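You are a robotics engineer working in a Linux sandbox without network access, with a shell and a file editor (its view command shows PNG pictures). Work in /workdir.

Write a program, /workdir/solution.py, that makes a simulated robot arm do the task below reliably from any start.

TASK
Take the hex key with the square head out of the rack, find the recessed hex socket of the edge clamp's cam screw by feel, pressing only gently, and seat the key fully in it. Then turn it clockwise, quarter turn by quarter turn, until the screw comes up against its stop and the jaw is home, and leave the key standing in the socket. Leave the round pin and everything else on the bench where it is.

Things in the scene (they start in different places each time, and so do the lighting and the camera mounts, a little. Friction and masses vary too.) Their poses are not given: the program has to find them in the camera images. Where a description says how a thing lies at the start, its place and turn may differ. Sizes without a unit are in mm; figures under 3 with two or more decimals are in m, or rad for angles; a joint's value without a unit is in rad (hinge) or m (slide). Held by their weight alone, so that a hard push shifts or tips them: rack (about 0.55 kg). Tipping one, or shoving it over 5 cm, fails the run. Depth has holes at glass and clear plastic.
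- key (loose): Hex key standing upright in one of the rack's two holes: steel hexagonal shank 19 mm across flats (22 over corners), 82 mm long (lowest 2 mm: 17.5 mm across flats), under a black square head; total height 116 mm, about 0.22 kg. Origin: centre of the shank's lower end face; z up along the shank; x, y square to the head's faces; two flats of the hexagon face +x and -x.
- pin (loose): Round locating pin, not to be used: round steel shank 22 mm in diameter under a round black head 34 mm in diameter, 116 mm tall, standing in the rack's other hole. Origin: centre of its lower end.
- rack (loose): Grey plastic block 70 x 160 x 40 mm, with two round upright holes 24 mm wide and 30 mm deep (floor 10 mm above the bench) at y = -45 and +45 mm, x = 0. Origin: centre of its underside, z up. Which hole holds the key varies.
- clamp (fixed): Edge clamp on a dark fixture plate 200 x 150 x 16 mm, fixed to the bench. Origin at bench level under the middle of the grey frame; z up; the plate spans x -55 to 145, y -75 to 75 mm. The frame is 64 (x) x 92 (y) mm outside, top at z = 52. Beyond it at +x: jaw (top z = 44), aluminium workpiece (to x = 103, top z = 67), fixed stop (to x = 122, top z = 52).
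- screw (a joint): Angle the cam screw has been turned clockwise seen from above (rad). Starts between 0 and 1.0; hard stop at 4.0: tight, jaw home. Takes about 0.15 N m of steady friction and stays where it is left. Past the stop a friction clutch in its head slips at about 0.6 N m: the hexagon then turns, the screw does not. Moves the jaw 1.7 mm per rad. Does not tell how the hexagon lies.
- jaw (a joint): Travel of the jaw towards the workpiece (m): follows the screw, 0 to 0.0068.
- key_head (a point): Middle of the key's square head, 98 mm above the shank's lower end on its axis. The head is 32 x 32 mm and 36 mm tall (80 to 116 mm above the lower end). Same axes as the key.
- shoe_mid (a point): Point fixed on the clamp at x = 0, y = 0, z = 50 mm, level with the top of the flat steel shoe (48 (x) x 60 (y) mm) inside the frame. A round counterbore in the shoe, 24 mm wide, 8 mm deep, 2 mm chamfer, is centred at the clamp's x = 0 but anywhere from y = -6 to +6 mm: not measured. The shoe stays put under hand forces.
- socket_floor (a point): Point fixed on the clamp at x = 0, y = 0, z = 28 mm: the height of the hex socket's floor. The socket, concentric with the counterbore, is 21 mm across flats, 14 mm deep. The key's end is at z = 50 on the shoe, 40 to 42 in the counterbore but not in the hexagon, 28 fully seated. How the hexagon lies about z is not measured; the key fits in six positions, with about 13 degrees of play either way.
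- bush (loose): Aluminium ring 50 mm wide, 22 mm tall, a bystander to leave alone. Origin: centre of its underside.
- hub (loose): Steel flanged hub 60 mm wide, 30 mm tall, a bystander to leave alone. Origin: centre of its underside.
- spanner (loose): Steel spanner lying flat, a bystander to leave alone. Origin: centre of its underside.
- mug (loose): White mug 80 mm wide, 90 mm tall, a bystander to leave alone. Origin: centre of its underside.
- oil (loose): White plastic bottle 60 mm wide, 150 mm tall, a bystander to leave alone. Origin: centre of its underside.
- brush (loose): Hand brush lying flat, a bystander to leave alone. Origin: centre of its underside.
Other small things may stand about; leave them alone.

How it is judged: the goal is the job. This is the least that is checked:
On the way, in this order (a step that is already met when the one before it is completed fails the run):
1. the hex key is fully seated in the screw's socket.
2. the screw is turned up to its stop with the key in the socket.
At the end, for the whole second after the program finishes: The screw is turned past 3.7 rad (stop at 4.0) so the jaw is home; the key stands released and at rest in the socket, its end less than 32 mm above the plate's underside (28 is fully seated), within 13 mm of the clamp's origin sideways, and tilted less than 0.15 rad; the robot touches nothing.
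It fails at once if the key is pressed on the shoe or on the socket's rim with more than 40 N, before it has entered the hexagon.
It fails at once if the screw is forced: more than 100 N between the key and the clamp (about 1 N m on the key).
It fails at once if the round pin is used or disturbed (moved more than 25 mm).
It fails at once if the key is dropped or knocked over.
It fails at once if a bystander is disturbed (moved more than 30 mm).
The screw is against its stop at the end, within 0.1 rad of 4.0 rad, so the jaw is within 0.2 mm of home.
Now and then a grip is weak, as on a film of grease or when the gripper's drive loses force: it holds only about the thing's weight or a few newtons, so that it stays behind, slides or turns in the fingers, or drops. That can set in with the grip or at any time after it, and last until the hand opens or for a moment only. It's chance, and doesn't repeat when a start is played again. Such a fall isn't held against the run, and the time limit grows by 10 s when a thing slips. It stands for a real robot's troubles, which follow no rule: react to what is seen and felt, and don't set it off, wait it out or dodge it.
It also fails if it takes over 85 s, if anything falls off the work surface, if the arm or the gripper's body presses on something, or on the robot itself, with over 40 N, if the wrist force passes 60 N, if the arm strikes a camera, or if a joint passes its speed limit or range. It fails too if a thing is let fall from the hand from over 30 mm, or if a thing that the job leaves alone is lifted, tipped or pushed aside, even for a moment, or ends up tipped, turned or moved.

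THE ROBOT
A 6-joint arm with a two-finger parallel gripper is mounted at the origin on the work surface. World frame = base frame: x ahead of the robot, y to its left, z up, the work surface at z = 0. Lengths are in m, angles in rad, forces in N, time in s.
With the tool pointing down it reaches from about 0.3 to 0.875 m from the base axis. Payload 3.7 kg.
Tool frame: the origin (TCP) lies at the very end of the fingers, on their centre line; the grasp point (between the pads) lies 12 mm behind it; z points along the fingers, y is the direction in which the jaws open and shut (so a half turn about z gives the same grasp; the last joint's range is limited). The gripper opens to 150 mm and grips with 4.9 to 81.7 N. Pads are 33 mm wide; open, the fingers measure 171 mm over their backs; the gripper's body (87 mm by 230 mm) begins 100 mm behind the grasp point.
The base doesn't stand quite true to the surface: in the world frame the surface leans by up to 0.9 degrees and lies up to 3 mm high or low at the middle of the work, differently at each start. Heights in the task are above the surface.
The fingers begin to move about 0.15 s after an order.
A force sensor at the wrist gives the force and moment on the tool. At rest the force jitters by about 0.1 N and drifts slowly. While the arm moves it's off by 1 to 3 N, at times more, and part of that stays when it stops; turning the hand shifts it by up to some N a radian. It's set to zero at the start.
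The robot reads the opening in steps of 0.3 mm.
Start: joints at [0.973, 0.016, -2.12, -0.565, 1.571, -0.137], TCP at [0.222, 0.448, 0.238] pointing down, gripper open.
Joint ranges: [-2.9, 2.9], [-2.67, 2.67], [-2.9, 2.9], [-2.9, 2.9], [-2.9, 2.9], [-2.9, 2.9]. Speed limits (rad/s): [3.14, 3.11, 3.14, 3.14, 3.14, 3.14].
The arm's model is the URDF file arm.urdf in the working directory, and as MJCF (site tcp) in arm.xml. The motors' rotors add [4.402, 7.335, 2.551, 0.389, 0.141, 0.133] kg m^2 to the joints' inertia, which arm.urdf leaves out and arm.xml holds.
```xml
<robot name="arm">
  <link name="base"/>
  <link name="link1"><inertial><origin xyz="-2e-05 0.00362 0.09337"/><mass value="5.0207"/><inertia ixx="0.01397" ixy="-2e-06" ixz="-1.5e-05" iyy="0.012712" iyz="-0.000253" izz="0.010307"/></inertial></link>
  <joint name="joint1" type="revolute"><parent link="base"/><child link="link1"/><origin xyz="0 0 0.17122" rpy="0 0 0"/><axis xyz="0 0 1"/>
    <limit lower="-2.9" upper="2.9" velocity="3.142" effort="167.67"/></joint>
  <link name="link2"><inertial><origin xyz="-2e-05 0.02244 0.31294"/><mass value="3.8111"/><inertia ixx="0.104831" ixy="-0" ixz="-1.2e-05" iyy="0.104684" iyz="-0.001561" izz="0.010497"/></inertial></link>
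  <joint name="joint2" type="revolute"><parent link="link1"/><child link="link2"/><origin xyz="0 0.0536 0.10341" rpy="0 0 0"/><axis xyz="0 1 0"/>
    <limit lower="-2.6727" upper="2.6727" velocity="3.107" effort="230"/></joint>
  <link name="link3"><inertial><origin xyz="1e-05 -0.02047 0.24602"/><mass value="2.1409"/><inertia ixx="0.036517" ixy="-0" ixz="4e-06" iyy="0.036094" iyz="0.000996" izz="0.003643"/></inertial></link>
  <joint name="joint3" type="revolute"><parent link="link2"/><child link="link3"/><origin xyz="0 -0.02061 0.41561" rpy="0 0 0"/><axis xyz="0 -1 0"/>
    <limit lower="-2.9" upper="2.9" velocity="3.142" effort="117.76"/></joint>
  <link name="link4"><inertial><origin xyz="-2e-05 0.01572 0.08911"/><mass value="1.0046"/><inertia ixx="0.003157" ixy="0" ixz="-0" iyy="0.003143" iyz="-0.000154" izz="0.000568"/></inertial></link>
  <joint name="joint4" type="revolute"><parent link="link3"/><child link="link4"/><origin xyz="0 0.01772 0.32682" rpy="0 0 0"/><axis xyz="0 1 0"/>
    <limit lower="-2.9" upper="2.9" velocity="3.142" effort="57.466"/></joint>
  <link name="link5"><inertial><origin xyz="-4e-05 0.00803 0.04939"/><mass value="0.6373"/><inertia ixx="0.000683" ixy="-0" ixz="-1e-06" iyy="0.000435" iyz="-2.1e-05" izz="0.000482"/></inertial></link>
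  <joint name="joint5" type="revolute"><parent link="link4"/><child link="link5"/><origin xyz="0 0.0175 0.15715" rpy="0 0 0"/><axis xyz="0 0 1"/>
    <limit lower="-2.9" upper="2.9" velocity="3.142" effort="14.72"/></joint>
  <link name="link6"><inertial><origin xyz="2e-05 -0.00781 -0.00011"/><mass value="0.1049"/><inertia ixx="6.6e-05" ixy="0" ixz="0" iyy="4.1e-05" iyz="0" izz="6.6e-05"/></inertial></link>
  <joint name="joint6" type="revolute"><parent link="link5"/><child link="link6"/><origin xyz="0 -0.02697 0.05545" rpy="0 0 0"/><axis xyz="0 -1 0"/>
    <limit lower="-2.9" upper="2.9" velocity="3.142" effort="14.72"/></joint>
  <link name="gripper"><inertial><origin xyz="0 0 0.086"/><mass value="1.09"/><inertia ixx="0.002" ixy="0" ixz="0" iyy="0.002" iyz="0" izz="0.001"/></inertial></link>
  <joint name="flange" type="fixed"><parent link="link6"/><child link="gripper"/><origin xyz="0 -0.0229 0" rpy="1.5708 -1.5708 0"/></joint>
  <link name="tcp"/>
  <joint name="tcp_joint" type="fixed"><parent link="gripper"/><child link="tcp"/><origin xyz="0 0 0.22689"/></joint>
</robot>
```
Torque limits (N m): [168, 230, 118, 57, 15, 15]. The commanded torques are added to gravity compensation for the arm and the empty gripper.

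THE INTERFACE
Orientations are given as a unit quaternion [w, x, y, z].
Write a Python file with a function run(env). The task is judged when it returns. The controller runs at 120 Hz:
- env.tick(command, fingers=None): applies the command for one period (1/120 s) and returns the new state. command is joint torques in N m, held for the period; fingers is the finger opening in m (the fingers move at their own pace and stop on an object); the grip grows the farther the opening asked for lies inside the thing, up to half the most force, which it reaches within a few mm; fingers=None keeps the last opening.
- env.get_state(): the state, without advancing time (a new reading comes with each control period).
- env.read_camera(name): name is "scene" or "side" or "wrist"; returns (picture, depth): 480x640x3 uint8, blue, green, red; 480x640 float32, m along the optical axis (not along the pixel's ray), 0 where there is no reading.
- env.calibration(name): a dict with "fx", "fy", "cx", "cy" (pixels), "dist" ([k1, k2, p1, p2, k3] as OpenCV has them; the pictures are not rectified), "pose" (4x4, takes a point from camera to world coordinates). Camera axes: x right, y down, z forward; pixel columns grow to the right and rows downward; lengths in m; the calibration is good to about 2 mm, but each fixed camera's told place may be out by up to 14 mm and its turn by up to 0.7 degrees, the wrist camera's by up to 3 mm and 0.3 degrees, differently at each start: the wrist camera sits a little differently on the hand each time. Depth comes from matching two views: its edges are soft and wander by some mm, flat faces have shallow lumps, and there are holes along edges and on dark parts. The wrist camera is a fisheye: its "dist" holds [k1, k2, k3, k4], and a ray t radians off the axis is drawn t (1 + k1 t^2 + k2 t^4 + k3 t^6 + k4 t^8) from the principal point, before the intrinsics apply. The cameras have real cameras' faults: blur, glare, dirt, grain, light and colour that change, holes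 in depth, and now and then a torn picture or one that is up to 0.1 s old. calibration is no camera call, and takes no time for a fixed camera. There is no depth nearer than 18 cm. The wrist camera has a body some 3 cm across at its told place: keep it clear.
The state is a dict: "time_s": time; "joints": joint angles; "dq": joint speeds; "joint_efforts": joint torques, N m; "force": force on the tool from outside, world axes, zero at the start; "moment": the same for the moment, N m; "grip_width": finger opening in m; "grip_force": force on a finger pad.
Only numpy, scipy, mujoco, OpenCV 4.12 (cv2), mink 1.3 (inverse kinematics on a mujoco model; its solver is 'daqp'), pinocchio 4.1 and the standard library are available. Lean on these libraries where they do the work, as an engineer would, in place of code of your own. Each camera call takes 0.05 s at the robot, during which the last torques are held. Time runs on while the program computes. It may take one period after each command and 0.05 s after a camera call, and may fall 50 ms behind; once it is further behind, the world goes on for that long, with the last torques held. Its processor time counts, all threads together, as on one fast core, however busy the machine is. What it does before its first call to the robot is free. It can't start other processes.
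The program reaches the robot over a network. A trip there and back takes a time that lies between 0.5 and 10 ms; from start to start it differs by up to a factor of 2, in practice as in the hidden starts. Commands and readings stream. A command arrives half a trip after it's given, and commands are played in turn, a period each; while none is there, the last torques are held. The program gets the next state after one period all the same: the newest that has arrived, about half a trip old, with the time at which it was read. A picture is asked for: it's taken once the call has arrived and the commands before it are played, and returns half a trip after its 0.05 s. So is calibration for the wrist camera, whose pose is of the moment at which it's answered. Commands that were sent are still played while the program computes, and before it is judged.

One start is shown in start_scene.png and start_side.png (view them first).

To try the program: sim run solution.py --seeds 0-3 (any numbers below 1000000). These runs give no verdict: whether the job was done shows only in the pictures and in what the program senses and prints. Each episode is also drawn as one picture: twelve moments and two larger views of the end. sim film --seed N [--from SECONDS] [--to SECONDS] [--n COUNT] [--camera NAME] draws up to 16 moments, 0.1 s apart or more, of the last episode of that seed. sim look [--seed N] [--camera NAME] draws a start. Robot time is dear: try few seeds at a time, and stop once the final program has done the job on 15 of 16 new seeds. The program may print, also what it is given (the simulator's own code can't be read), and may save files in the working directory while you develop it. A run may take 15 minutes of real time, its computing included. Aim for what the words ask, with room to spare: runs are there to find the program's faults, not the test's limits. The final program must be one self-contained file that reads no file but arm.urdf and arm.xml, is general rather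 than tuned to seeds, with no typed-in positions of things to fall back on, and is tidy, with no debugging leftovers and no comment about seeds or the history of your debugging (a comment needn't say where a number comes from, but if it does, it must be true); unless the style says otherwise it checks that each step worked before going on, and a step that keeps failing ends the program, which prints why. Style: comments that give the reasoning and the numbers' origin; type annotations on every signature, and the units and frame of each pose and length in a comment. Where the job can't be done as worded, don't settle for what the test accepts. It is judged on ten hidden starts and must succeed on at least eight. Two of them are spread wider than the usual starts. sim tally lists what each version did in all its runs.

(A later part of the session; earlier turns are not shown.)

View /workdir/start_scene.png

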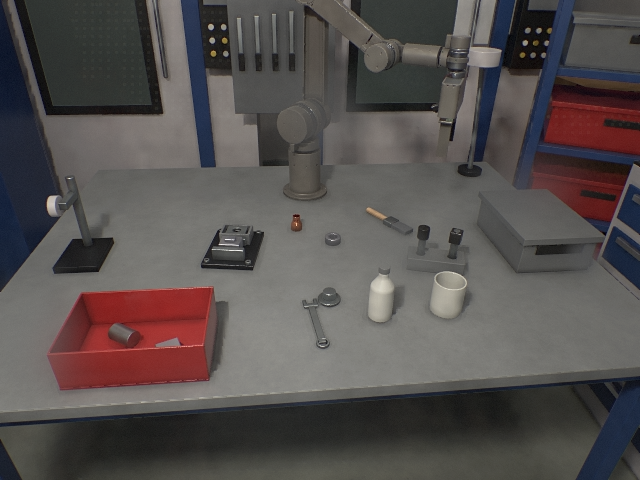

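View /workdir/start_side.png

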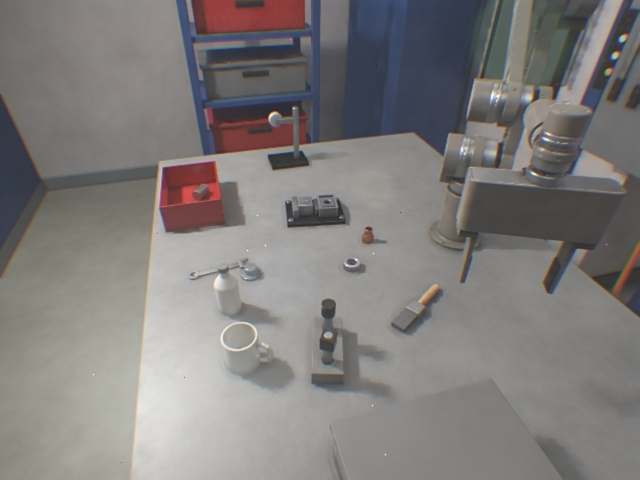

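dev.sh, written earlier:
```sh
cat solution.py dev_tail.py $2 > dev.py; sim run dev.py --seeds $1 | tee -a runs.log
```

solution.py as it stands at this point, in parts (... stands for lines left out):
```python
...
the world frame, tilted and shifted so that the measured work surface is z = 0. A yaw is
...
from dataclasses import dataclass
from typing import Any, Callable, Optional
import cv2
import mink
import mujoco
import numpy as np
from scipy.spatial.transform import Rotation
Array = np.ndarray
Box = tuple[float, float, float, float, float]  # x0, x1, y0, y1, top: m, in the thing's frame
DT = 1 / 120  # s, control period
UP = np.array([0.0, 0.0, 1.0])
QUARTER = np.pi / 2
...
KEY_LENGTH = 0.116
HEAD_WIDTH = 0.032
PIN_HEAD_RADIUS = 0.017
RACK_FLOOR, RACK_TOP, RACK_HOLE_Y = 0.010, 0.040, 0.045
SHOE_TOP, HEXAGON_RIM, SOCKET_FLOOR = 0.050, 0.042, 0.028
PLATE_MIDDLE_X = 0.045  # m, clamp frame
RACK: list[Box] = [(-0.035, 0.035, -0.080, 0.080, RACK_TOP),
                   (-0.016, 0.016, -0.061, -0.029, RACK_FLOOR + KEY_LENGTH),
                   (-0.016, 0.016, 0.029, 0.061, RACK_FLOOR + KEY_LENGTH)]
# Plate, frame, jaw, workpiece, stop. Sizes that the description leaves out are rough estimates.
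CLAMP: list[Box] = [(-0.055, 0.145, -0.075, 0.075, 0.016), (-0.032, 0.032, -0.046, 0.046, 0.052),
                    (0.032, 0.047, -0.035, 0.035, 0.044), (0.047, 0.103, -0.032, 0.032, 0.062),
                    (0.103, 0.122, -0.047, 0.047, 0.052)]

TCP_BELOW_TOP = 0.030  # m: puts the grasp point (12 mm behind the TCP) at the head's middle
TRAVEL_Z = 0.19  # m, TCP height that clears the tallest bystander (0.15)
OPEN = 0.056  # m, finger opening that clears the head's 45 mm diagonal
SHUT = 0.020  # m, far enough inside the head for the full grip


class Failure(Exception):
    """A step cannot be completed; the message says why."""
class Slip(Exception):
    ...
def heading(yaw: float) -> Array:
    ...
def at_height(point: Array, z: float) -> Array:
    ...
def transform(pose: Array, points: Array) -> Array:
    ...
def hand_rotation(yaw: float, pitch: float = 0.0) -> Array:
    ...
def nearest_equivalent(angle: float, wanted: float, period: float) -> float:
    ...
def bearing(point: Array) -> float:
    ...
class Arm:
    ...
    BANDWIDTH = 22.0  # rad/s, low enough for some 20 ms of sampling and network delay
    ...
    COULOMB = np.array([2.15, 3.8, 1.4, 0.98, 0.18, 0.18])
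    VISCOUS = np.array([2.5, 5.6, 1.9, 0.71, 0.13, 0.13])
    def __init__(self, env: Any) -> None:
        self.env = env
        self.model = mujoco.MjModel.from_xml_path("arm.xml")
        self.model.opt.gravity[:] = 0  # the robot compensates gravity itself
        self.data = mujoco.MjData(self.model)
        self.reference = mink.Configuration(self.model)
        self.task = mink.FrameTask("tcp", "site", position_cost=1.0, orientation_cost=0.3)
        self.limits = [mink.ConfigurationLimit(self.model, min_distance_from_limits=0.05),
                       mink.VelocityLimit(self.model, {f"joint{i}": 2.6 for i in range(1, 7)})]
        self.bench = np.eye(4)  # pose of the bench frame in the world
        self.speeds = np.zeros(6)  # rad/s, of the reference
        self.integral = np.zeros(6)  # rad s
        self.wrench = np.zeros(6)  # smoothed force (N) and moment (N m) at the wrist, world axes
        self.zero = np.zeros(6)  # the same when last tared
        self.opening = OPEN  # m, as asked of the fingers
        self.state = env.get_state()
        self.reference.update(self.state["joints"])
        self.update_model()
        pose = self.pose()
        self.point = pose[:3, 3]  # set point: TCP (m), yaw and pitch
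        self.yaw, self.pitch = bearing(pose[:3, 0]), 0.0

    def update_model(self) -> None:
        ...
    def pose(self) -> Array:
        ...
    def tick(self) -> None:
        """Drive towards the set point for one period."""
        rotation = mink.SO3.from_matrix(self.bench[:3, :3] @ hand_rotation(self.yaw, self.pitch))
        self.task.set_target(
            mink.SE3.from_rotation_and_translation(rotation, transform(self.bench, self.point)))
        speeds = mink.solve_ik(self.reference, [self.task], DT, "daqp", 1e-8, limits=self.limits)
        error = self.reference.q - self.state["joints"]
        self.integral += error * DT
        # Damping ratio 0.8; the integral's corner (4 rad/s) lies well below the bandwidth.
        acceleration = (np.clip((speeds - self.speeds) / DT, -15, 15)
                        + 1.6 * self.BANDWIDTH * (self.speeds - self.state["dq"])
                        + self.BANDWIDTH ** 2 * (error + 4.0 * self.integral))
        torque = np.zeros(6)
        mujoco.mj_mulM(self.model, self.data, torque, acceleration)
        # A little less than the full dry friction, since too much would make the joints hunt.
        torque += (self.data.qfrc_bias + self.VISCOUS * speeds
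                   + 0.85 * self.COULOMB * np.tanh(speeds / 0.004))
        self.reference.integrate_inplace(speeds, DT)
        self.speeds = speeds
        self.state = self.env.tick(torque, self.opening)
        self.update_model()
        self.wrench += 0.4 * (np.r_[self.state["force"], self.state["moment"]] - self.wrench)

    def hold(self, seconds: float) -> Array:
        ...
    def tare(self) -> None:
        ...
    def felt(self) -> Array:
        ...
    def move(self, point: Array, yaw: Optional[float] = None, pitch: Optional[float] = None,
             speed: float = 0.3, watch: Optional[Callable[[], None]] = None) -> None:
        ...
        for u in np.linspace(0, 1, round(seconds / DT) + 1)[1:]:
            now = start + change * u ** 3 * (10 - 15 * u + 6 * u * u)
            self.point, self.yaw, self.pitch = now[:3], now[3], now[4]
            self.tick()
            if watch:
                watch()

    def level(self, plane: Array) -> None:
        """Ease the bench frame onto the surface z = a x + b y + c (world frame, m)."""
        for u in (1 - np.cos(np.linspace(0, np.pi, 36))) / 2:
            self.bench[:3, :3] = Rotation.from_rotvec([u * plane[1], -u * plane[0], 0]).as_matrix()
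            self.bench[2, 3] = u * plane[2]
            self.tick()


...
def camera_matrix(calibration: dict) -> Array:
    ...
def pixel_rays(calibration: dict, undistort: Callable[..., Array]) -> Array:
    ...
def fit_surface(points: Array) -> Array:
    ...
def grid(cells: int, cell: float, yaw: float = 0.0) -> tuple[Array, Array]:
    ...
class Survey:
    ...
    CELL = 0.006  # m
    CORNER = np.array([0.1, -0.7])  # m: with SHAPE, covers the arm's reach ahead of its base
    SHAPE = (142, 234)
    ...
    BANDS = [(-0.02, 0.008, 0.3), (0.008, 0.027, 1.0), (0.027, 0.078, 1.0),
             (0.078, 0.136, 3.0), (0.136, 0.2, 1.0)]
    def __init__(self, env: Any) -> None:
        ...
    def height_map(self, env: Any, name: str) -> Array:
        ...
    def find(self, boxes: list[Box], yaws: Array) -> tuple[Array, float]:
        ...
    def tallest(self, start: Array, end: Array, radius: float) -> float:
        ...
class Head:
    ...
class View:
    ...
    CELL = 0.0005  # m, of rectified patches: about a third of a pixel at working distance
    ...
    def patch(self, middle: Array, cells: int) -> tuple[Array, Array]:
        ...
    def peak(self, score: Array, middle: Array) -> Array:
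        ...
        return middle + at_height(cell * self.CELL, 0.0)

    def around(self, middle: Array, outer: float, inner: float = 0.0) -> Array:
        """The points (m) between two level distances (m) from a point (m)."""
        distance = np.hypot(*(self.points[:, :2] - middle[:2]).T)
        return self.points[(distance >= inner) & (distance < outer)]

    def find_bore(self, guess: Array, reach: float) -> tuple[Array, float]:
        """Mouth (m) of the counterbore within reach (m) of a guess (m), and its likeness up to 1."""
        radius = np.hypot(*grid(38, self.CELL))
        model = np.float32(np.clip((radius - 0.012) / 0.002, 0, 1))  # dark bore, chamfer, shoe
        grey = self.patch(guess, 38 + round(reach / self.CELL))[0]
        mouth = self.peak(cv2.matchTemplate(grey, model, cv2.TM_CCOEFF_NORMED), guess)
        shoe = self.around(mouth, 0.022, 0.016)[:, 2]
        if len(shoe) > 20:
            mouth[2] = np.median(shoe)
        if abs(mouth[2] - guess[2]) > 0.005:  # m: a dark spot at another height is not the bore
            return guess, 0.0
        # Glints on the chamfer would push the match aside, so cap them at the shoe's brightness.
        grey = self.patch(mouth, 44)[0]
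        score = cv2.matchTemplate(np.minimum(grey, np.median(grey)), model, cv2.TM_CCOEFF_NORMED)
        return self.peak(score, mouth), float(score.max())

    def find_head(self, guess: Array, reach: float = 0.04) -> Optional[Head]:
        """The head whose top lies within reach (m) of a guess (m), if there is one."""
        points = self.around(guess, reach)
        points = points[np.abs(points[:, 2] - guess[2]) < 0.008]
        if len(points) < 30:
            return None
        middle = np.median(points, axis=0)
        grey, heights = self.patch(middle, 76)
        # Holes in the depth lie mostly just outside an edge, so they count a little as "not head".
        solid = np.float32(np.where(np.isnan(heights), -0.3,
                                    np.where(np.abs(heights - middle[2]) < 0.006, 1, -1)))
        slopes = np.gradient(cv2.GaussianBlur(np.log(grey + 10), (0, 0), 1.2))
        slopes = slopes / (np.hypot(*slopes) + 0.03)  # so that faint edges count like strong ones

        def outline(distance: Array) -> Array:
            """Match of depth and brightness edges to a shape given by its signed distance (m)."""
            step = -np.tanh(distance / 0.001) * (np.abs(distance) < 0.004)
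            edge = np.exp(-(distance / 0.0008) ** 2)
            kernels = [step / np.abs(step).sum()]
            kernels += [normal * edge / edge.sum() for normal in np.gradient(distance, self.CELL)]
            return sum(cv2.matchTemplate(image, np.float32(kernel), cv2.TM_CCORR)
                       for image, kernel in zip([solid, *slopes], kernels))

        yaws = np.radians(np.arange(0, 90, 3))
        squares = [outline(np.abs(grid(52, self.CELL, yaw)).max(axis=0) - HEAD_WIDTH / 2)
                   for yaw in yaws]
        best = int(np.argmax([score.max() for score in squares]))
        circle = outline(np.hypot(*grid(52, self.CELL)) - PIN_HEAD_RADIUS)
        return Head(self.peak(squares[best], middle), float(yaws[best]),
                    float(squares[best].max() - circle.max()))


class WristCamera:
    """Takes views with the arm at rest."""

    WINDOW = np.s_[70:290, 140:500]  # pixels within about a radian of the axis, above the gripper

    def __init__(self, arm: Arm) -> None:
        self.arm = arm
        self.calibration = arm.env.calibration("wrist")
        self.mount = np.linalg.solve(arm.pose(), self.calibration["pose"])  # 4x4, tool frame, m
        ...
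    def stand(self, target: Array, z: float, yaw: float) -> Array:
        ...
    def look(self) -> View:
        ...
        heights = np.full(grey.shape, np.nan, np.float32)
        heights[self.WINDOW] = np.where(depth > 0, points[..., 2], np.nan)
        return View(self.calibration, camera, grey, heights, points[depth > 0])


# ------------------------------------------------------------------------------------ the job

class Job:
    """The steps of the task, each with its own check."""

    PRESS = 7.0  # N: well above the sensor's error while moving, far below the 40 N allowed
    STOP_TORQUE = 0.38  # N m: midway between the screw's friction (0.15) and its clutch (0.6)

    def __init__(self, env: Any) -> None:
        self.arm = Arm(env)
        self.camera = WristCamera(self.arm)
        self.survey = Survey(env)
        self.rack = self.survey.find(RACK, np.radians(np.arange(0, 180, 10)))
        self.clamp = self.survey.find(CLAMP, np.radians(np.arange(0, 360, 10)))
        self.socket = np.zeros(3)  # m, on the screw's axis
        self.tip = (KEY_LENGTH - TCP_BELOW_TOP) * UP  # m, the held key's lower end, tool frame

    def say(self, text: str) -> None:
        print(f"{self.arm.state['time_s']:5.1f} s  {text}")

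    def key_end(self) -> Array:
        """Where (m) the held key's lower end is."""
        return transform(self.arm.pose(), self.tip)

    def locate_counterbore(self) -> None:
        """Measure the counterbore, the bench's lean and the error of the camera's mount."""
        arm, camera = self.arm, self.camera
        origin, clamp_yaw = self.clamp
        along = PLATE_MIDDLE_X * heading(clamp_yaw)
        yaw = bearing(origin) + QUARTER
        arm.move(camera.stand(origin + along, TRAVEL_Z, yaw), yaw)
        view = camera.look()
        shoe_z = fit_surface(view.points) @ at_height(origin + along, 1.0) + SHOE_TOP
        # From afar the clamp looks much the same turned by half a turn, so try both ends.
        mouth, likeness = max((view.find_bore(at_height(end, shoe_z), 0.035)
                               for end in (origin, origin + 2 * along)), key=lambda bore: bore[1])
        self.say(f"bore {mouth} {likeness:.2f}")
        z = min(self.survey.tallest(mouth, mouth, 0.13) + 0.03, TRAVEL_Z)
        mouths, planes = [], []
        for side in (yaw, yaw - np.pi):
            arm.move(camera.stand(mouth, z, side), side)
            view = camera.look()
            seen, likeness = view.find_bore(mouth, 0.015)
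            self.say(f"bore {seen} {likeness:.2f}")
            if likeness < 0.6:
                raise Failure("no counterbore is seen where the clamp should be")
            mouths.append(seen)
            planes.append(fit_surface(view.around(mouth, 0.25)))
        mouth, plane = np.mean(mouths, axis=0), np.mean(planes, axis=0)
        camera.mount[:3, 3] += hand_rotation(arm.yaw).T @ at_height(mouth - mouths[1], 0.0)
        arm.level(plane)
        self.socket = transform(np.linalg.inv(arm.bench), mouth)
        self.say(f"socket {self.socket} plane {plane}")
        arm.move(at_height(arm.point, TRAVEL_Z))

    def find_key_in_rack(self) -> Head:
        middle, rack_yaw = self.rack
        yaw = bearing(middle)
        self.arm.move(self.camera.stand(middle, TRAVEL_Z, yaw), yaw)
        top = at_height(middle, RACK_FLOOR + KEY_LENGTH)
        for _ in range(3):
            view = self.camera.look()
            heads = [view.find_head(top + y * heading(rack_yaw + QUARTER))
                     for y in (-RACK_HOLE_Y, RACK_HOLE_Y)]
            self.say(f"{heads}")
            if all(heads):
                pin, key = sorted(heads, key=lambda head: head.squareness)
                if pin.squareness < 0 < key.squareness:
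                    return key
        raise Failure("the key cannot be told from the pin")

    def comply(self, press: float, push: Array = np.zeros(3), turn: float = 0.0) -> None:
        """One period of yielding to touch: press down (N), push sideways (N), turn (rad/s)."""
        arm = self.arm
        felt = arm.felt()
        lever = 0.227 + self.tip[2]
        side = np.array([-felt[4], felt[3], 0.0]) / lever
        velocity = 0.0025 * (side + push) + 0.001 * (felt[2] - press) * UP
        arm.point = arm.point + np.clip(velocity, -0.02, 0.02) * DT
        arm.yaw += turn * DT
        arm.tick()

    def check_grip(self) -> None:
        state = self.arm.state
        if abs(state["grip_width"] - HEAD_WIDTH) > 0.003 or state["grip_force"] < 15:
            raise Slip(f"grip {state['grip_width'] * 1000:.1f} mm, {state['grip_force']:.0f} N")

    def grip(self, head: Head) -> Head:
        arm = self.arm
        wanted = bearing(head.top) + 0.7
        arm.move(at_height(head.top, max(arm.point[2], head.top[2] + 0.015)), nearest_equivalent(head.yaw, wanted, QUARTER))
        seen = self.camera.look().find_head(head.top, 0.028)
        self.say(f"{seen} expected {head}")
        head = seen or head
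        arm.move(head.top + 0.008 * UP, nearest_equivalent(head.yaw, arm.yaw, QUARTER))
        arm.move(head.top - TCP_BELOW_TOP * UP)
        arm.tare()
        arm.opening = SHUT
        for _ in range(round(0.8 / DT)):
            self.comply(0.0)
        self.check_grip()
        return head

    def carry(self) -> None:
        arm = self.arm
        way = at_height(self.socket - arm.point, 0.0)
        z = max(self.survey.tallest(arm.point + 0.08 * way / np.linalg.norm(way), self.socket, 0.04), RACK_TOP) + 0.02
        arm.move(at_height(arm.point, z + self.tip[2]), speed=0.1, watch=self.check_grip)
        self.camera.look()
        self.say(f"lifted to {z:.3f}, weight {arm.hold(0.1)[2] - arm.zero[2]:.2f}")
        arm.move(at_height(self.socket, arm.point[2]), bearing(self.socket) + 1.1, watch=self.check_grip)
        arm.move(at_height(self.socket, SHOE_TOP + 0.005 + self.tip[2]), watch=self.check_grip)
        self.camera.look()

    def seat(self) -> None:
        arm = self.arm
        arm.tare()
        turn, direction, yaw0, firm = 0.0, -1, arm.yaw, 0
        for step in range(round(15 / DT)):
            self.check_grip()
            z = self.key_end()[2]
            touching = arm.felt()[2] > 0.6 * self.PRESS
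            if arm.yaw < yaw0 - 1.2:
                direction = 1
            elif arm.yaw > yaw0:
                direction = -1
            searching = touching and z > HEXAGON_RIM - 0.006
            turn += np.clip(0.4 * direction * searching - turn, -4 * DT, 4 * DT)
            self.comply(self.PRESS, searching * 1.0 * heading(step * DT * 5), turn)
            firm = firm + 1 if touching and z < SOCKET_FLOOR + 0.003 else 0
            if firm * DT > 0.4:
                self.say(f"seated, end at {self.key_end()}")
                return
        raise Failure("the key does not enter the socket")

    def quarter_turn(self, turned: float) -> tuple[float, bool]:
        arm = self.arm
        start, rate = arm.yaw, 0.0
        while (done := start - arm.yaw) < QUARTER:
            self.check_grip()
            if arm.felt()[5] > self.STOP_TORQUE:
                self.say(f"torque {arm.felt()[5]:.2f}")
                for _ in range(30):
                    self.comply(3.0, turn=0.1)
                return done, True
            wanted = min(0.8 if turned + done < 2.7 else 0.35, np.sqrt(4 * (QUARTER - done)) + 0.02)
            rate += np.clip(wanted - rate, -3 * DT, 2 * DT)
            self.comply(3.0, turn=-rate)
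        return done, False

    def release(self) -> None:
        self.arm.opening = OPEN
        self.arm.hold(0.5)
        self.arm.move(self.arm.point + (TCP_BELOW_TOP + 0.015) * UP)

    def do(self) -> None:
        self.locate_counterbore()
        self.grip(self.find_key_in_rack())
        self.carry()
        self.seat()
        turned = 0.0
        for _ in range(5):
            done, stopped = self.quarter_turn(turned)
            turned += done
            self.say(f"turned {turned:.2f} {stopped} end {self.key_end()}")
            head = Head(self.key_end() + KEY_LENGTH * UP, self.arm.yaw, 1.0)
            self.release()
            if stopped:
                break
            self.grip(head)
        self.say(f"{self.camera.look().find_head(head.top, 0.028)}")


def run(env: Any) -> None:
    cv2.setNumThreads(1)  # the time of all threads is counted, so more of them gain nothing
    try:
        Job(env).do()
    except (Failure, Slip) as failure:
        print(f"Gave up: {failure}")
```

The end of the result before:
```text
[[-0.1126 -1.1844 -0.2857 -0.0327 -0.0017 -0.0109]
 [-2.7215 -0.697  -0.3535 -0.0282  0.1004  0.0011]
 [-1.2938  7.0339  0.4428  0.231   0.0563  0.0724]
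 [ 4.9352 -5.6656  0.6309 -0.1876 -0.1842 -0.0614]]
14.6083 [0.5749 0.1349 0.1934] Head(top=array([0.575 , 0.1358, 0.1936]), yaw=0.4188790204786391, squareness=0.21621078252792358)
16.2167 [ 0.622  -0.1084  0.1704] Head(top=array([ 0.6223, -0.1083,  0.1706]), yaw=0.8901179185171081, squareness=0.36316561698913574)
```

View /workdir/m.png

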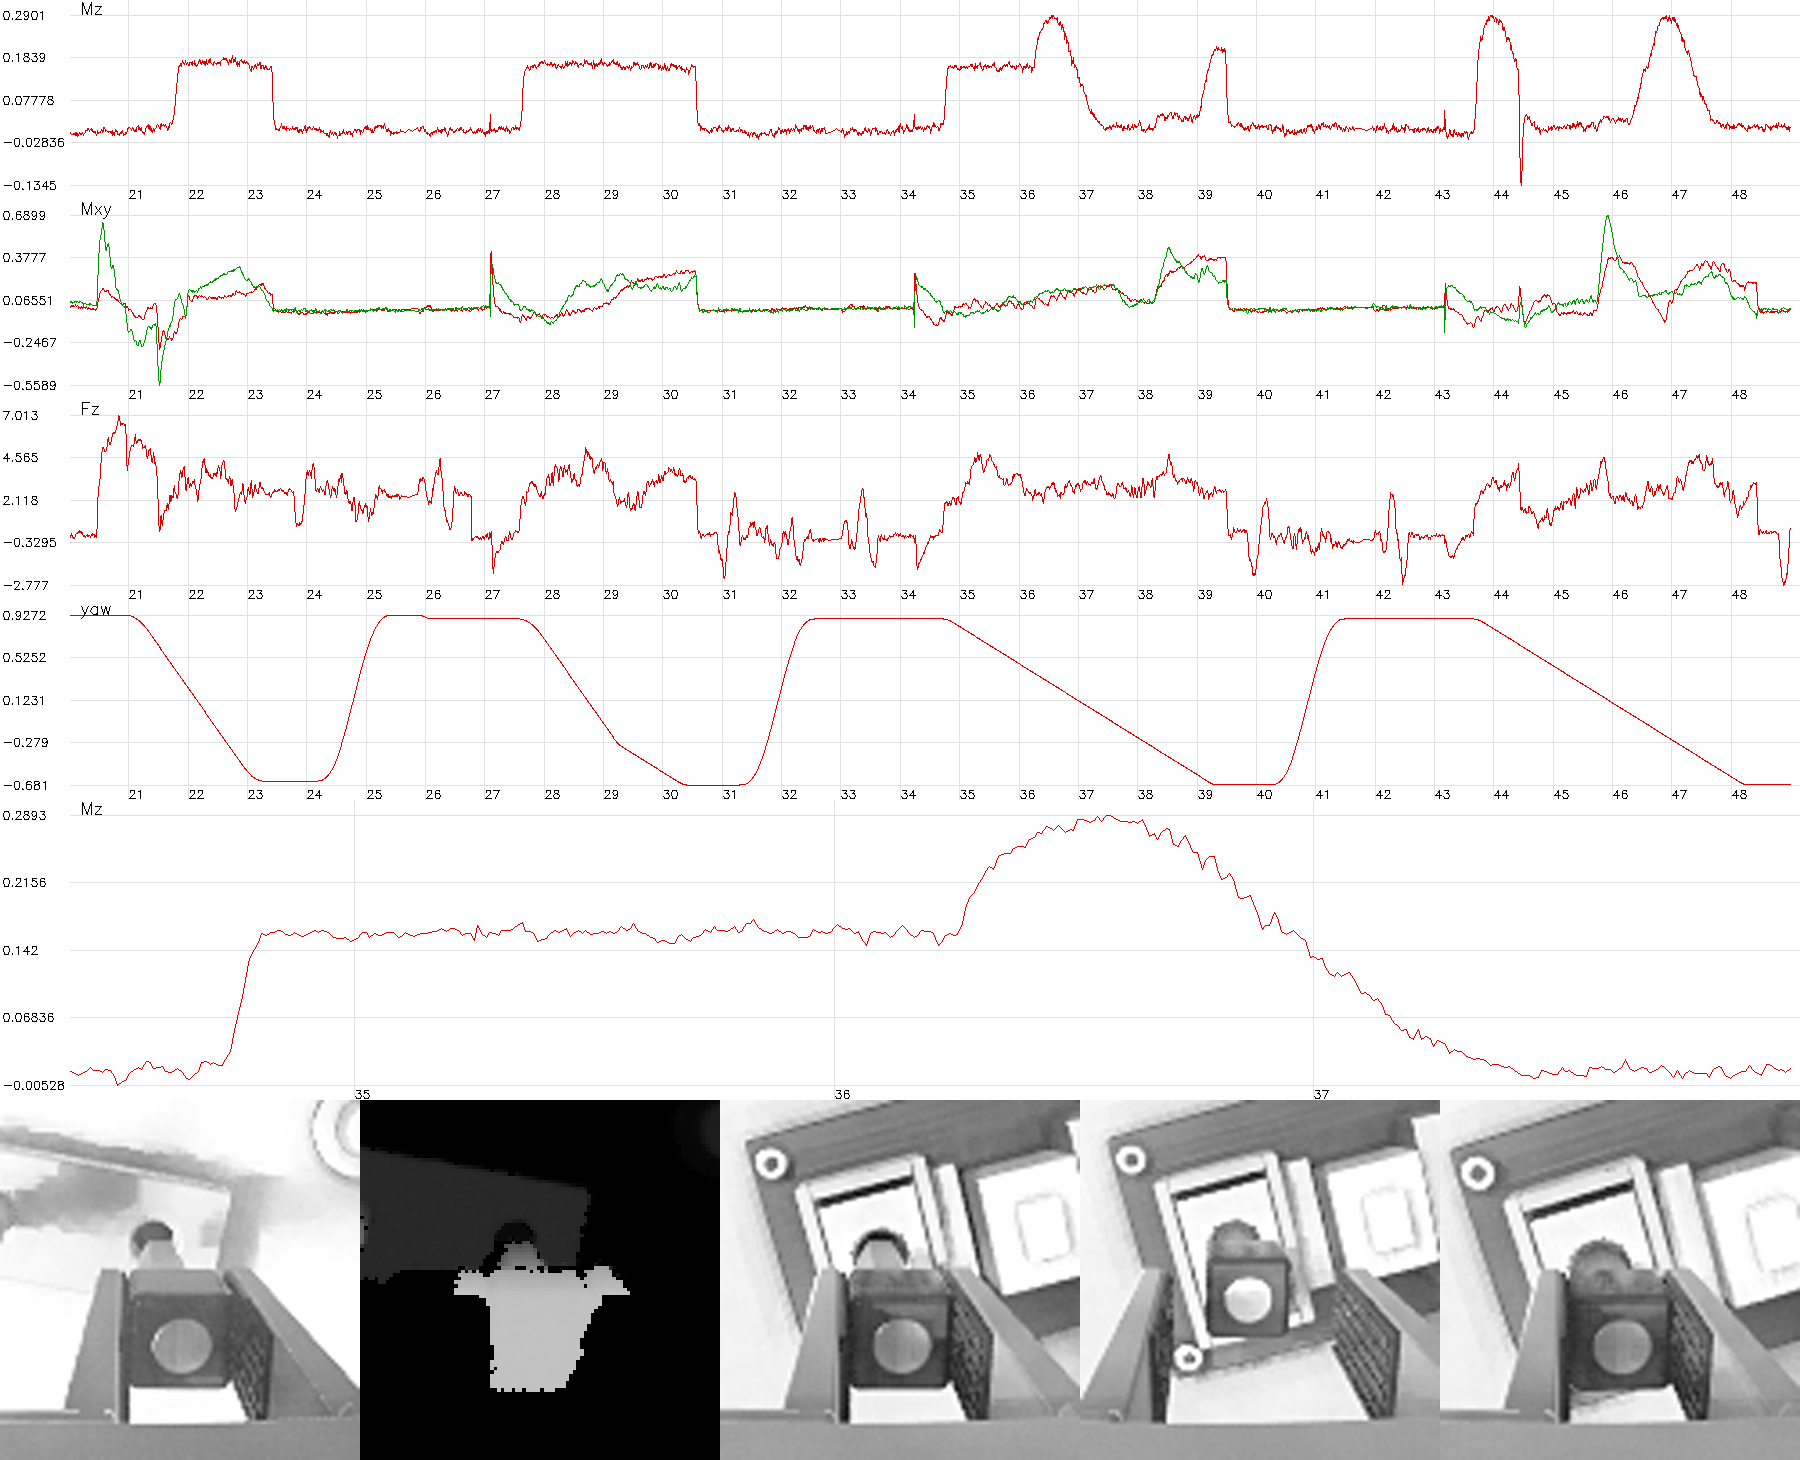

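```bash
cd /workdir; cat > ed1.py <<'E'
s=open('solution.py').read()
s=s.replace('''        self.zero = np.zeros(6)  # the same when last tared
''','''        self.zero = np.zeros(6)  # the same when last tared
        self.yaw_shift = np.zeros((4, 3))  # cubic in the hand's yaw: the moment's offset (N m)
''')
s=s.replace('''        self.wrench += 0.4 * (np.r_[self.state["force"], self.state["moment"]] - self.wrench)
''','''        moment = self.state["moment"] - np.polyval(self.yaw_shift, self.yaw)
        self.wrench += 0.4 * (np.r_[self.state["force"], moment] - self.wrench)
''')
s=s.replace('''    def level(self''','''    def move_learning_offset(self, point: Array, yaw: float) -> None:
        """Swing the empty hand to a point (m) and yaw, learning how turning shifts the moment."""
        yaws, moments = [], []

        def record() -> None:
            yaws.append(self.yaw)
            moments.append(self.state["moment"])

        self.move(point, yaw, watch=record)
        self.yaw_shift = np.polyfit(yaws, moments, 3)

    def level(self''')
i=s.index('class Job:')
s=s[:i]+'''class Job:
    """The steps of the task, each with its own check."""

    PRESS = 7.0  # N: well above the sensor's error while moving, far below the 40 N allowed
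    LIGHT_PRESS = 3.5  # N, on the hexagon's rim: more can wedge a key that is not lined up
    DRAG_TORQUE = 0.07  # N m: half the screw's friction, so above it the key bears on the flats
    # N m above the running friction. The key's corners can ride over the socket's flats at
    # about 0.3 N m (measured), so the stop has to be felt well before the clutch's 0.6 N m.
    STOP_RISE = 0.05

    def __init__(self, env: Any) -> None:
        self.arm = Arm(env)
        self.camera = WristCamera(self.arm)
        self.survey = Survey(env)
        self.rack = self.survey.find(RACK, np.radians(np.arange(0, 180, 10)))
        self.clamp = self.survey.find(CLAMP, np.radians(np.arange(0, 360, 10)))
        self.socket = np.zeros(3)  # m, on the screw's axis
        self.tip = (KEY_LENGTH - TCP_BELOW_TOP) * UP  # m, the held key's lower end, tool frame
        self.turned = 0.0  # rad that the screw has been felt to turn
        self.friction: list[float] = []  # N m, torques felt while it turned

    def say(self, text: str) -> None:
        print(f"{self.arm.state['time_s']:5.1f} s  {text}")

    # --- finding things

    def locate_counterbore(self) -> None:
        """Measure the counterbore, the bench's lean and the error of the camera's mount."""
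        arm, camera = self.arm, self.camera
        origin, clamp_yaw = self.clamp
        along = PLATE_MIDDLE_X * heading(clamp_yaw)
        yaw = bearing(origin) + QUARTER
        arm.move(camera.stand(origin + along, TRAVEL_Z, yaw), yaw)
        view = camera.look()
        shoe_z = fit_surface(view.points) @ at_height(origin + along, 1.0) + SHOE_TOP
        # From afar the clamp looks much the same turned by half a turn, so try both ends.
        mouth, _ = max((view.find_bore(at_height(end, shoe_z), 0.035)
                        for end in (origin, origin + 2 * along)), key=lambda bore: bore[1])
        # The mount's error turns with the hand, so it cancels between two opposite views.
        # On the way the fingers sweep 0.1 m around the bore; the survey may be 0.03 m out.
        z = min(self.survey.tallest(mouth, mouth, 0.13) + 0.03, TRAVEL_Z)
        arm.move(camera.stand(mouth, z, yaw))
        first, first_plane = self.measure_bore(mouth)
        arm.move_learning_offset(camera.stand(mouth, z, yaw - np.pi), yaw - np.pi)
        second, second_plane = self.measure_bore(mouth)
        camera.mount[:3, 3] += hand_rotation(arm.yaw).T @ at_height((first - second) / 2, 0.0)
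        arm.level((first_plane + second_plane) / 2)
        self.socket = transform(np.linalg.inv(arm.bench), (first + second) / 2)
        self.say(f"counterbore seen at {self.socket.round(4)} m")
        arm.move(at_height(arm.point, TRAVEL_Z))

    def measure_bore(self, guess: Array) -> tuple[Array, Array]:
        """The counterbore's mouth (m) near a guess (m), and the plane of the bench around it."""
        for _ in range(3):
            view = self.camera.look()
            mouth, likeness = view.find_bore(guess, 0.015)
            if likeness > 0.7:
                return mouth, fit_surface(view.around(mouth, 0.25))
        raise Failure("no counterbore is seen where the clamp should be")

    def find_key_in_rack(self) -> Head:
        """Tell the square head from the round one."""
        middle, rack_yaw = self.rack
        top = at_height(middle, RACK_FLOOR + KEY_LENGTH)
        for yaw in bearing(middle) + np.array([0.0, 0.8, -0.8]):  # another side if in doubt
            self.arm.move(self.camera.stand(middle, TRAVEL_Z, yaw), yaw)
            view = self.camera.look()
            heads = [view.find_head(top + y * heading(rack_yaw + QUARTER), 0.045)
                     for y in (-RACK_HOLE_Y, RACK_HOLE_Y)]
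            if all(heads):
                pin, key = sorted(heads, key=lambda head: head.squareness)
                if key.squareness > max(0.0, pin.squareness + 0.2):
                    self.say(f"key seen at {key.top.round(4)} m, squareness "
                             f"{key.squareness:.2f} against the pin's {pin.squareness:.2f}")
                    return key
        raise Failure("the key cannot be told from the pin")

    def key_end(self) -> Array:
        """Where (m) the held key's lower end is."""
        return transform(self.arm.pose(), self.tip)

    def is_in_clamp(self, head: Head, below: float) -> bool:
        """Whether this head is above the socket, with the key's end below a height (m)."""
        return bool(np.linalg.norm((head.top - self.socket)[:2]) < 0.03
                    and head.top[2] - KEY_LENGTH < below)

    # --- holding the key

    def comply(self, press: float, push: Array = np.zeros(3), turn: float = 0.0) -> None:
        """One period of yielding to touch: press down (N), push sideways (N), turn (rad/s)."""
        arm, felt = self.arm, self.arm.felt()
        # The moment at the end of this long lever tells a side force far better than the force
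        # channels do, which wander by newtons.
        side = np.array([-felt[4], felt[3], 0.0]) / (FLANGE_TO_TCP + self.tip[2])
        # m/s per N: against contacts of a few N/mm these settle slower than the servo does.
        velocity = 0.0025 * (side + push) + 0.0013 * (felt[2] - press) * UP
        arm.point = arm.point + np.clip(velocity, -0.02, 0.02) * DT
        arm.yaw += turn * DT
        arm.tick()

    def check_grip(self) -> None:
        """Raise Slip if the head has left the fingers or has turned and prised them apart."""
        width = self.arm.state["grip_width"]
        if abs(width - HEAD_WIDTH) > 0.002:
            raise Slip(f"the fingers are {width * 1000:.0f} mm apart")

    def check_free(self) -> None:
        """Raise Slip if the hand or the key comes down on something, so is not where it was seen."""
        if self.arm.felt()[2] > 12.0:  # N: clear of the sensor's error in a quick move
            raise Slip("unexpected contact from below")

    def measure_slide(self) -> float:
        """Look at the key in the hand; returns how far (m) it has slid down, and allows for it."""
        expected = self.key_end() + KEY_LENGTH * UP
        # Only the strip between the pads is searched, since the fingers are just as high.
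        strip = self.camera.look().around(expected, 0.010)[:, 2]
        strip = strip[np.abs(strip - expected[2]) < TCP_BELOW_TOP]
        self.check_grip()
        if len(strip) < 10:  # no depth: the head is too near the camera, or too dark
            return 0.0
        slide = float(expected[2] - np.percentile(strip, 70))
        self.tip = self.tip + slide * UP
        return slide

    def grip(self, head: Head) -> None:
        """Grip the standing key by its head, with room in the wrist for a quarter turn."""
        arm = self.arm
        yaw = nearest_equivalent(head.yaw, bearing(head.top) + 0.75, QUARTER)
        self.tip = (KEY_LENGTH - TCP_BELOW_TOP) * UP
        arm.move(head.top + HOVER * UP, yaw)
        arm.zero = arm.hold(0.05)
        arm.move(head.top - TCP_BELOW_TOP * UP, speed=0.07, watch=self.check_free)
        arm.tare()
        arm.opening = SHUT
        for _ in range(round(0.6 / DT)):  # s: the fingers' delay and travel, then centring
            self.comply(0.0)
        self.check_grip()

    def release(self) -> Head:
        """Let go, rise clear of the key and see where it stands."""
        arm = self.arm
        top = self.key_end() + KEY_LENGTH * UP
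        arm.opening = OPEN
        arm.hold(0.4)
        if arm.state["grip_width"] < OPEN - 0.008:
            raise Failure("the fingers do not open")
        # After a slip the key may stand higher than thought, too near for depth: look from higher.
        for z in (top[2] + HOVER, max(top[2] + HOVER, TRAVEL_Z)):
            arm.move(at_height(arm.point, z))
            head = self.camera.look().find_standing_key(top)
            if head and head.top[2] < z - 0.005:
                return head
        raise Failure("the key is not standing where it was let go")

    # --- from the rack into the socket

    def lift_off(self) -> None:
        """Raise the key a little and see that it comes along; if not, set it down again."""
        arm, start = self.arm, self.arm.point
        arm.move(start + 0.015 * UP, speed=0.04)
        slide = self.measure_slide()
        if slide > 0.003:  # m, several times the depth's error
            arm.move(start + min(slide, 0.015) * UP, speed=0.03, watch=self.check_free)
            raise Slip(f"the key stayed {slide * 1000:.0f} mm behind")

    def carry(self) -> None:
        """Bring the held key to just above the counterbore."""
        arm = self.arm
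        way = at_height(self.socket - arm.point, 0.0)
        # The survey still shows the key itself, so begin the corridor beyond it.
        tallest = self.survey.tallest(arm.point + 0.09 * way / np.linalg.norm(way), self.socket, 0.045)
        # Clearance (m) for as much as the key can slide down and still be held.
        clear = TCP_BELOW_TOP + self.tip[2]
        arm.move(at_height(arm.point, max(tallest, SHOE_TOP) + clear), watch=self.check_grip)
        # This yaw leaves the wrist room for the search and the first quarter turn.
        arm.move(at_height(self.socket, arm.point[2]), bearing(self.socket) + 1.2,
                 watch=self.check_grip)
        arm.move(at_height(self.socket, SHOE_TOP + clear), watch=self.check_grip)
        self.measure_slide()
        arm.zero = arm.hold(0.1)

    def feel_for_counterbore(self) -> None:
        """Touch down at and then around the place seen, until the key's end sinks below the shoe."""
        arm = self.arm
        # The chamfer draws the end in from 4 mm away, so touches 5.5 mm apart leave no gaps.
        # The key can swing only along the pads, which is why those directions come first.
        ring = [heading(arm.yaw + k * np.pi / 3) for k in (0, 3, 1, 4, 2, 5)]
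        for offset in [np.zeros(3)] + [0.0055 * v for v in ring] + [0.011 * v for v in ring[:2]]:
            above = at_height(self.socket + offset, SHOE_TOP + 0.003 + self.tip[2])
            arm.move(above, speed=0.05, watch=self.check_free)
            for _ in range(round(2.5 / DT)):
                self.comply(self.PRESS)
                self.check_grip()
                depth = SHOE_TOP - self.key_end()[2]
                if depth > 0.006:  # m: both chamfers are passed
                    return
                if depth < 0.0015 and arm.felt()[2] > self.PRESS:  # flat on the shoe
                    break
            self.say(f"touched the shoe at {self.key_end().round(4)} m")
            arm.move(at_height(arm.point, above[2]))
        raise Failure("the counterbore cannot be felt where it was seen")

    def feel_for_hexagon(self) -> bool:
        """Twist the key under a light press until it sinks; whether it reached the floor."""
        arm = self.arm
        start, direction, rate, resting = arm.yaw, -1, 0.0, 0.0
        for time in np.arange(0, 8.0, DT):
            height, felt = self.key_end()[2], arm.felt()
            if height < SOCKET_FLOOR - 0.003:
                raise Slip("the hand slid down the key")
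            at_floor = height < SOCKET_FLOOR + 0.0015
            resting = resting + DT if at_floor and felt[2] > 0.6 * self.PRESS else 0.0
            if resting > 0.15:
                return True
            # Sweep a little over the hexagon's period, and turn away from flats that bind.
            if felt[5] > self.DRAG_TORQUE or arm.yaw < start - 1.2:
                direction = 1
            elif felt[5] < -self.DRAG_TORQUE or arm.yaw > start + 0.4:
                direction = -1
            blocked = not at_floor and felt[2] > 0.5 * self.LIGHT_PRESS
            rate += np.clip(0.45 * direction * blocked - rate, -4 * DT, 4 * DT)
            press = self.LIGHT_PRESS if height > HEXAGON_RIM - 0.006 else self.PRESS
            # A circling push of 1 N walks the end off the rim if it rests there off-centre.
            self.comply(press, blocked * heading(5 * time), rate)
            self.check_grip()
        return False

    def seat(self) -> None:
        """From the counterbore down to the socket's floor, checked by touch and by sight."""
        for _ in range(3):
            if self.feel_for_hexagon():
                self.measure_slide()
                if self.key_end()[2] > SEATED:
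                    raise Slip("the key stands higher than it feels")
                self.say(f"key seated, its end at {self.key_end().round(4)} m")
                return
            self.say("the key hangs in the socket; easing it up for another try")
            for _ in range(round(1.5 / DT)):
                self.comply(-2 * self.PRESS if self.key_end()[2] < HEXAGON_RIM + 0.001 else 0.0)
            self.arm.move(self.arm.point, bearing(self.socket) + 1.0)
        raise Failure("the key does not go down into the hexagon")

    # --- turning

    def twist(self, to_yaw: float) -> bool:
        """Turn clockwise down to a hand yaw; whether the screw resisted before that."""
        arm = self.arm
        floor = arm.point[2] - 0.002  # m: a slipping hand must not follow its press down the key
        rate, torque, dragged = 0.0, 0.0, 0.0
        while arm.yaw > to_yaw:
            # rad/s. The stop is at least 3 rad from the start; meet it slowly.
            wanted = min(0.8 if self.turned < 2.7 else 0.35, 2 * np.sqrt(arm.yaw - to_yaw) + 0.02)
            rate += np.clip(wanted - rate, -3 * DT, 2 * DT)
            self.comply(self.LIGHT_PRESS if arm.point[2] > floor else 0.0, turn=-rate)
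            self.check_grip()
            torque += 0.4 * (arm.felt()[5] - torque)
            if len(self.friction) > 60 and torque > np.median(self.friction) + self.STOP_RISE:
                return True
            if torque > self.DRAG_TORQUE:
                self.friction.append(torque)
                self.turned += rate * DT
                dragged += rate * DT
        return False

    def quarter_turn(self) -> bool:
        """Turn the seated key by a quarter turn at most; whether the screw is at its stop."""
        arm = self.arm
        end = arm.yaw - QUARTER
        while self.twist(end):
            # A passing jolt does not come again at the same angle; the stop does.
            met = arm.yaw
            self.ease_back()
            if self.twist(met - 0.08):
                self.ease_back()
                return True
        return False

    def ease_back(self) -> None:
        """Unload the key by turning back 0.15 rad, a third of its play, so the screw stays put."""
        for rate in 0.375 * (1 - np.cos(np.linspace(0, 2 * np.pi, round(0.4 / DT)))):
            self.comply(0.0, turn=rate)

    def do(self) -> None:
        """Grip, do what the key's place calls for, let go and look, until the screw is home."""
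        self.locate_counterbore()
        head = self.find_key_in_rack()
        home = False
        for _ in range(10):  # three grips do it; the rest are for slips
            try:
                self.grip(head)
                if not self.is_in_clamp(head, HEXAGON_RIM + 0.003):
                    self.lift_off()
                    self.carry()
                    self.feel_for_counterbore()
                if not self.is_in_clamp(head, SEATED):
                    self.seat()
                home = home or self.quarter_turn()
                self.say(f"screw turned by {self.turned:.2f} rad" + ", up to its stop" * home)
            except Slip as slip:
                self.say(f"slip: {slip}")
            head = self.release()
            if home and self.is_in_clamp(head, SEATED):
                self.arm.move(at_height(self.arm.point, TRAVEL_Z))
                self.arm.hold(0.3)
                self.say(f"done: the key stands in the socket, its top at {head.top.round(4)} m")
                return
            if not home and self.turned > 4.8:  # rad: well over the screw's whole travel
                raise Failure("no stop is felt within the screw's travel")
        raise Failure("the key keeps slipping")


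def run(env: Any) -> None:
    cv2.setNumThreads(1)  # the time of all threads is counted, so more of them gain nothing
    try:
        Job(env).do()
    except Failure as failure:
        print(f"Gave up: {failure}")
'''
s=s.replace("rate, torque, dragged = 0.0, 0.0, 0.0","rate, torque = 0.0, 0.0").replace("                dragged += rate * DT\n","")
s=s.replace('''TRAVEL_Z =''','''FLANGE_TO_TCP = 0.227  # m, from the arm's model
SEATED = SOCKET_FLOOR + 0.003  # m: a key's end seen below this is on the socket's floor
HOVER = 0.015  # m, TCP above the key's top when the hand is clear of it
TRAVEL_Z =''',1)
s=s.replace("reach: float = 0.04)","reach: float)")
s=s.replace('''

class WristCamera:''','''
    def find_standing_key(self, near: Array) -> Optional[Head]:
        """The key's head if it stands upright, at whatever height, close to a point (m)."""
        heights = self.around(near, 0.02)[:, 2]  # m: a column that fits between the open fingers
        heights = heights[heights > KEY_LENGTH - 0.01]
        if len(heights) < 20:
            return None
        head = self.find_head(at_height(near, np.percentile(heights, 80)), 0.035)
        return head if head and head.squareness > 0 else None


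class WristCamera:''')
open('solution.py','w').write(s)
E
python3 ed1.py; cat >> dev_tail.py <<'E'
_run2=run
def run(env):
    _run2(env);L=np.array(_L)
    k=(abs(L[:,14]-.032)<.003)&(L[:,15]<37)&(L[:,15]>0);t=L[k,0]
    for g in np.split(np.where(k)[0],np.where(np.diff(t)>.5)[0]+1):
        if len(g)>6:print('WEAK %.1f-%.1f gf %.0f'%(L[g[0],0],L[g[-1],0],np.median(L[g,15])))
_ms=Job.measure_slide
def _m(s):
    r=_ms(s);s.say('slide %.1f'%(r*1e3));return r
Job.measure_slide=_m
E
sh dev.sh 1-6
```

```text
seed 1: ran (41.88 s, 1.3 s of it while the program computed)
  peaks (forces smoothed over 0.04 s; joint_speed as a share of its limit): {'wrist_N': 5.15, 'joint_speed': 0.72}
  printed:
      8.2 s  counterbore seen at [ 0.5492 -0.1665  0.0498] m
     10.5 s  key seen at [0.6231 0.2065 0.1259] m, squareness 0.44 against the pin's -0.44
     14.0 s  slide -0.4
     16.8 s  slide 0.0
     22.9 s  slide -0.1
     22.9 s  key seated, its end at [ 0.5491 -0.1674  0.0282] m
     25.3 s  screw turned by 1.19 rad
     31.7 s  screw turned by 2.76 rad
     38.8 s  screw turned by 3.29 rad, up to its stop
     40.6 s  done: the key stands in the socket, its top at [ 0.5506 -0.1666  0.1433] m
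    data/r_85550.pkl
seed 2: ran (41.08 s, 1.34 s of it while the program computed)
  peaks (forces smoothed over 0.04 s; joint_speed as a share of its limit): {'wrist_N': 5.59, 'joint_speed': 0.72}
  printed:
      8.1 s  counterbore seen at [ 0.5169 -0.1237  0.0498] m
     10.4 s  key seen at [0.5108 0.2194 0.1258] m, squareness 0.37 against the pin's -0.43
     13.8 s  slide -0.5
     16.4 s  slide 0.0
     21.5 s  slide -0.1
     21.5 s  key seated, its end at [ 0.5169 -0.1243  0.0283] m
     23.8 s  screw turned by 1.27 rad
     30.4 s  screw turned by 2.80 rad
     38.0 s  screw turned by 3.53 rad, up to its stop
     39.8 s  done: the key stands in the socket, its top at [ 0.517  -0.123   0.1435] m
    data/r_44514.pkl
seed 3: ran (43.35 s, 1.43 s of it while the program computed)
  peaks (forces smoothed over 0.04 s; joint_speed as a share of its limit): {'wrist_N': 5.49, 'joint_speed': 0.72}
  printed:
      8.6 s  counterbore seen at [ 0.532  -0.2938  0.0499] m
     10.9 s  key seen at [0.5196 0.1506 0.1256] m, squareness 0.50 against the pin's -0.45
     14.6 s  slide -0.8
     17.1 s  slide 0.0
     23.2 s  slide 0.0
     23.2 s  key seated, its end at [ 0.5325 -0.2943  0.0283] m
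     25.5 s  screw turned by 1.27 rad
     32.0 s  screw turned by 2.84 rad
     40.2 s  screw turned by 3.79 rad, up to its stop
     42.0 s  done: the key stands in the socket, its top at [ 0.5323 -0.2951  0.1434] m
    data/r_78098.pkl
seed 4: ran (44.07 s, 1.29 s of it while the program computed)
  peaks (forces smoothed over 0.04 s; joint_speed as a share of its limit): {'wrist_N': 4.87, 'joint_speed': 0.71}
  printed:
      8.4 s  counterbore seen at [ 0.5488 -0.2449  0.05  ] m
     10.7 s  key seen at [0.6141 0.2159 0.1258] m, squareness 0.45 against the pin's -0.39
     13.8 s  slide -0.7
     16.6 s  slide -0.2
     23.1 s  slide 0.1
     23.1 s  key seated, its end at [ 0.5501 -0.2442  0.0285] m
     25.4 s  screw turned by 1.02 rad
     31.9 s  screw turned by 2.55 rad
     41.0 s  screw turned by 3.87 rad, up to its stop
     42.8 s  done: the key stands in the socket, its top at [ 0.5506 -0.2455  0.1437] m
    data/r_21412.pkl
seed 5: ran (42.5 s, 1.29 s of it while the program computed)
  peaks (forces smoothed over 0.04 s; joint_speed as a share of its limit): {'wrist_N': 5.2, 'joint_speed': 0.75}
  printed:
      8.3 s  counterbore seen at [ 0.4975 -0.2199  0.05  ] m
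     10.7 s  key seen at [0.3887 0.1744 0.1259] m, squareness 0.53 against the pin's -0.46
     13.7 s  slide -0.8
     16.6 s  slide -0.0
     21.5 s  slide 0.1
     21.5 s  key seated, its end at [ 0.4979 -0.2202  0.0285] m
     23.9 s  screw turned by 1.08 rad
     30.4 s  screw turned by 2.54 rad
     39.4 s  screw turned by 3.87 rad, up to its stop
     41.2 s  done: the key stands in the socket, its top at [ 0.498  -0.2202  0.1437] m
    data/r_69697.pkl
seed 6: ran (41.42 s, 1.28 s of it while the program computed)
  peaks (forces smoothed over 0.04 s; joint_speed as a share of its limit): {'wrist_N': 5.65, 'joint_speed': 0.72}
  printed:
      8.0 s  counterbore seen at [ 0.4647 -0.1044  0.0498] m
     10.3 s  key seen at [0.5004 0.2914 0.1258] m, squareness 0.36 against the pin's -0.39
     13.8 s  slide -0.5
     16.6 s  slide -0.0
     21.8 s  slide 0.0
     21.8 s  key seated, its end at [ 0.465  -0.1049  0.0283] m
     24.2 s  screw turned by 1.14 rad
     30.6 s  screw turned by 2.71 rad
     38.3 s  screw turned by 3.55 rad, up to its stop
     40.1 s  done: the key stands in the socket, its top at [ 0.4657 -0.1041  0.1435] m
    data/r_17719.pkl
seed 1 drawn, picture: /workdir/pics/film_18_1.png
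seed 2 drawn, picture: /workdir/pics/film_18_2.png
seed 3 drawn, picture: /workdir/pics/film_18_3.png
seed 4 drawn, picture: /workdir/pics/film_18_4.png
seed 5 drawn, picture: /workdir/pics/film_18_5.png
seed 6 drawn, picture: /workdir/pics/film_18_6.png
6 run
```

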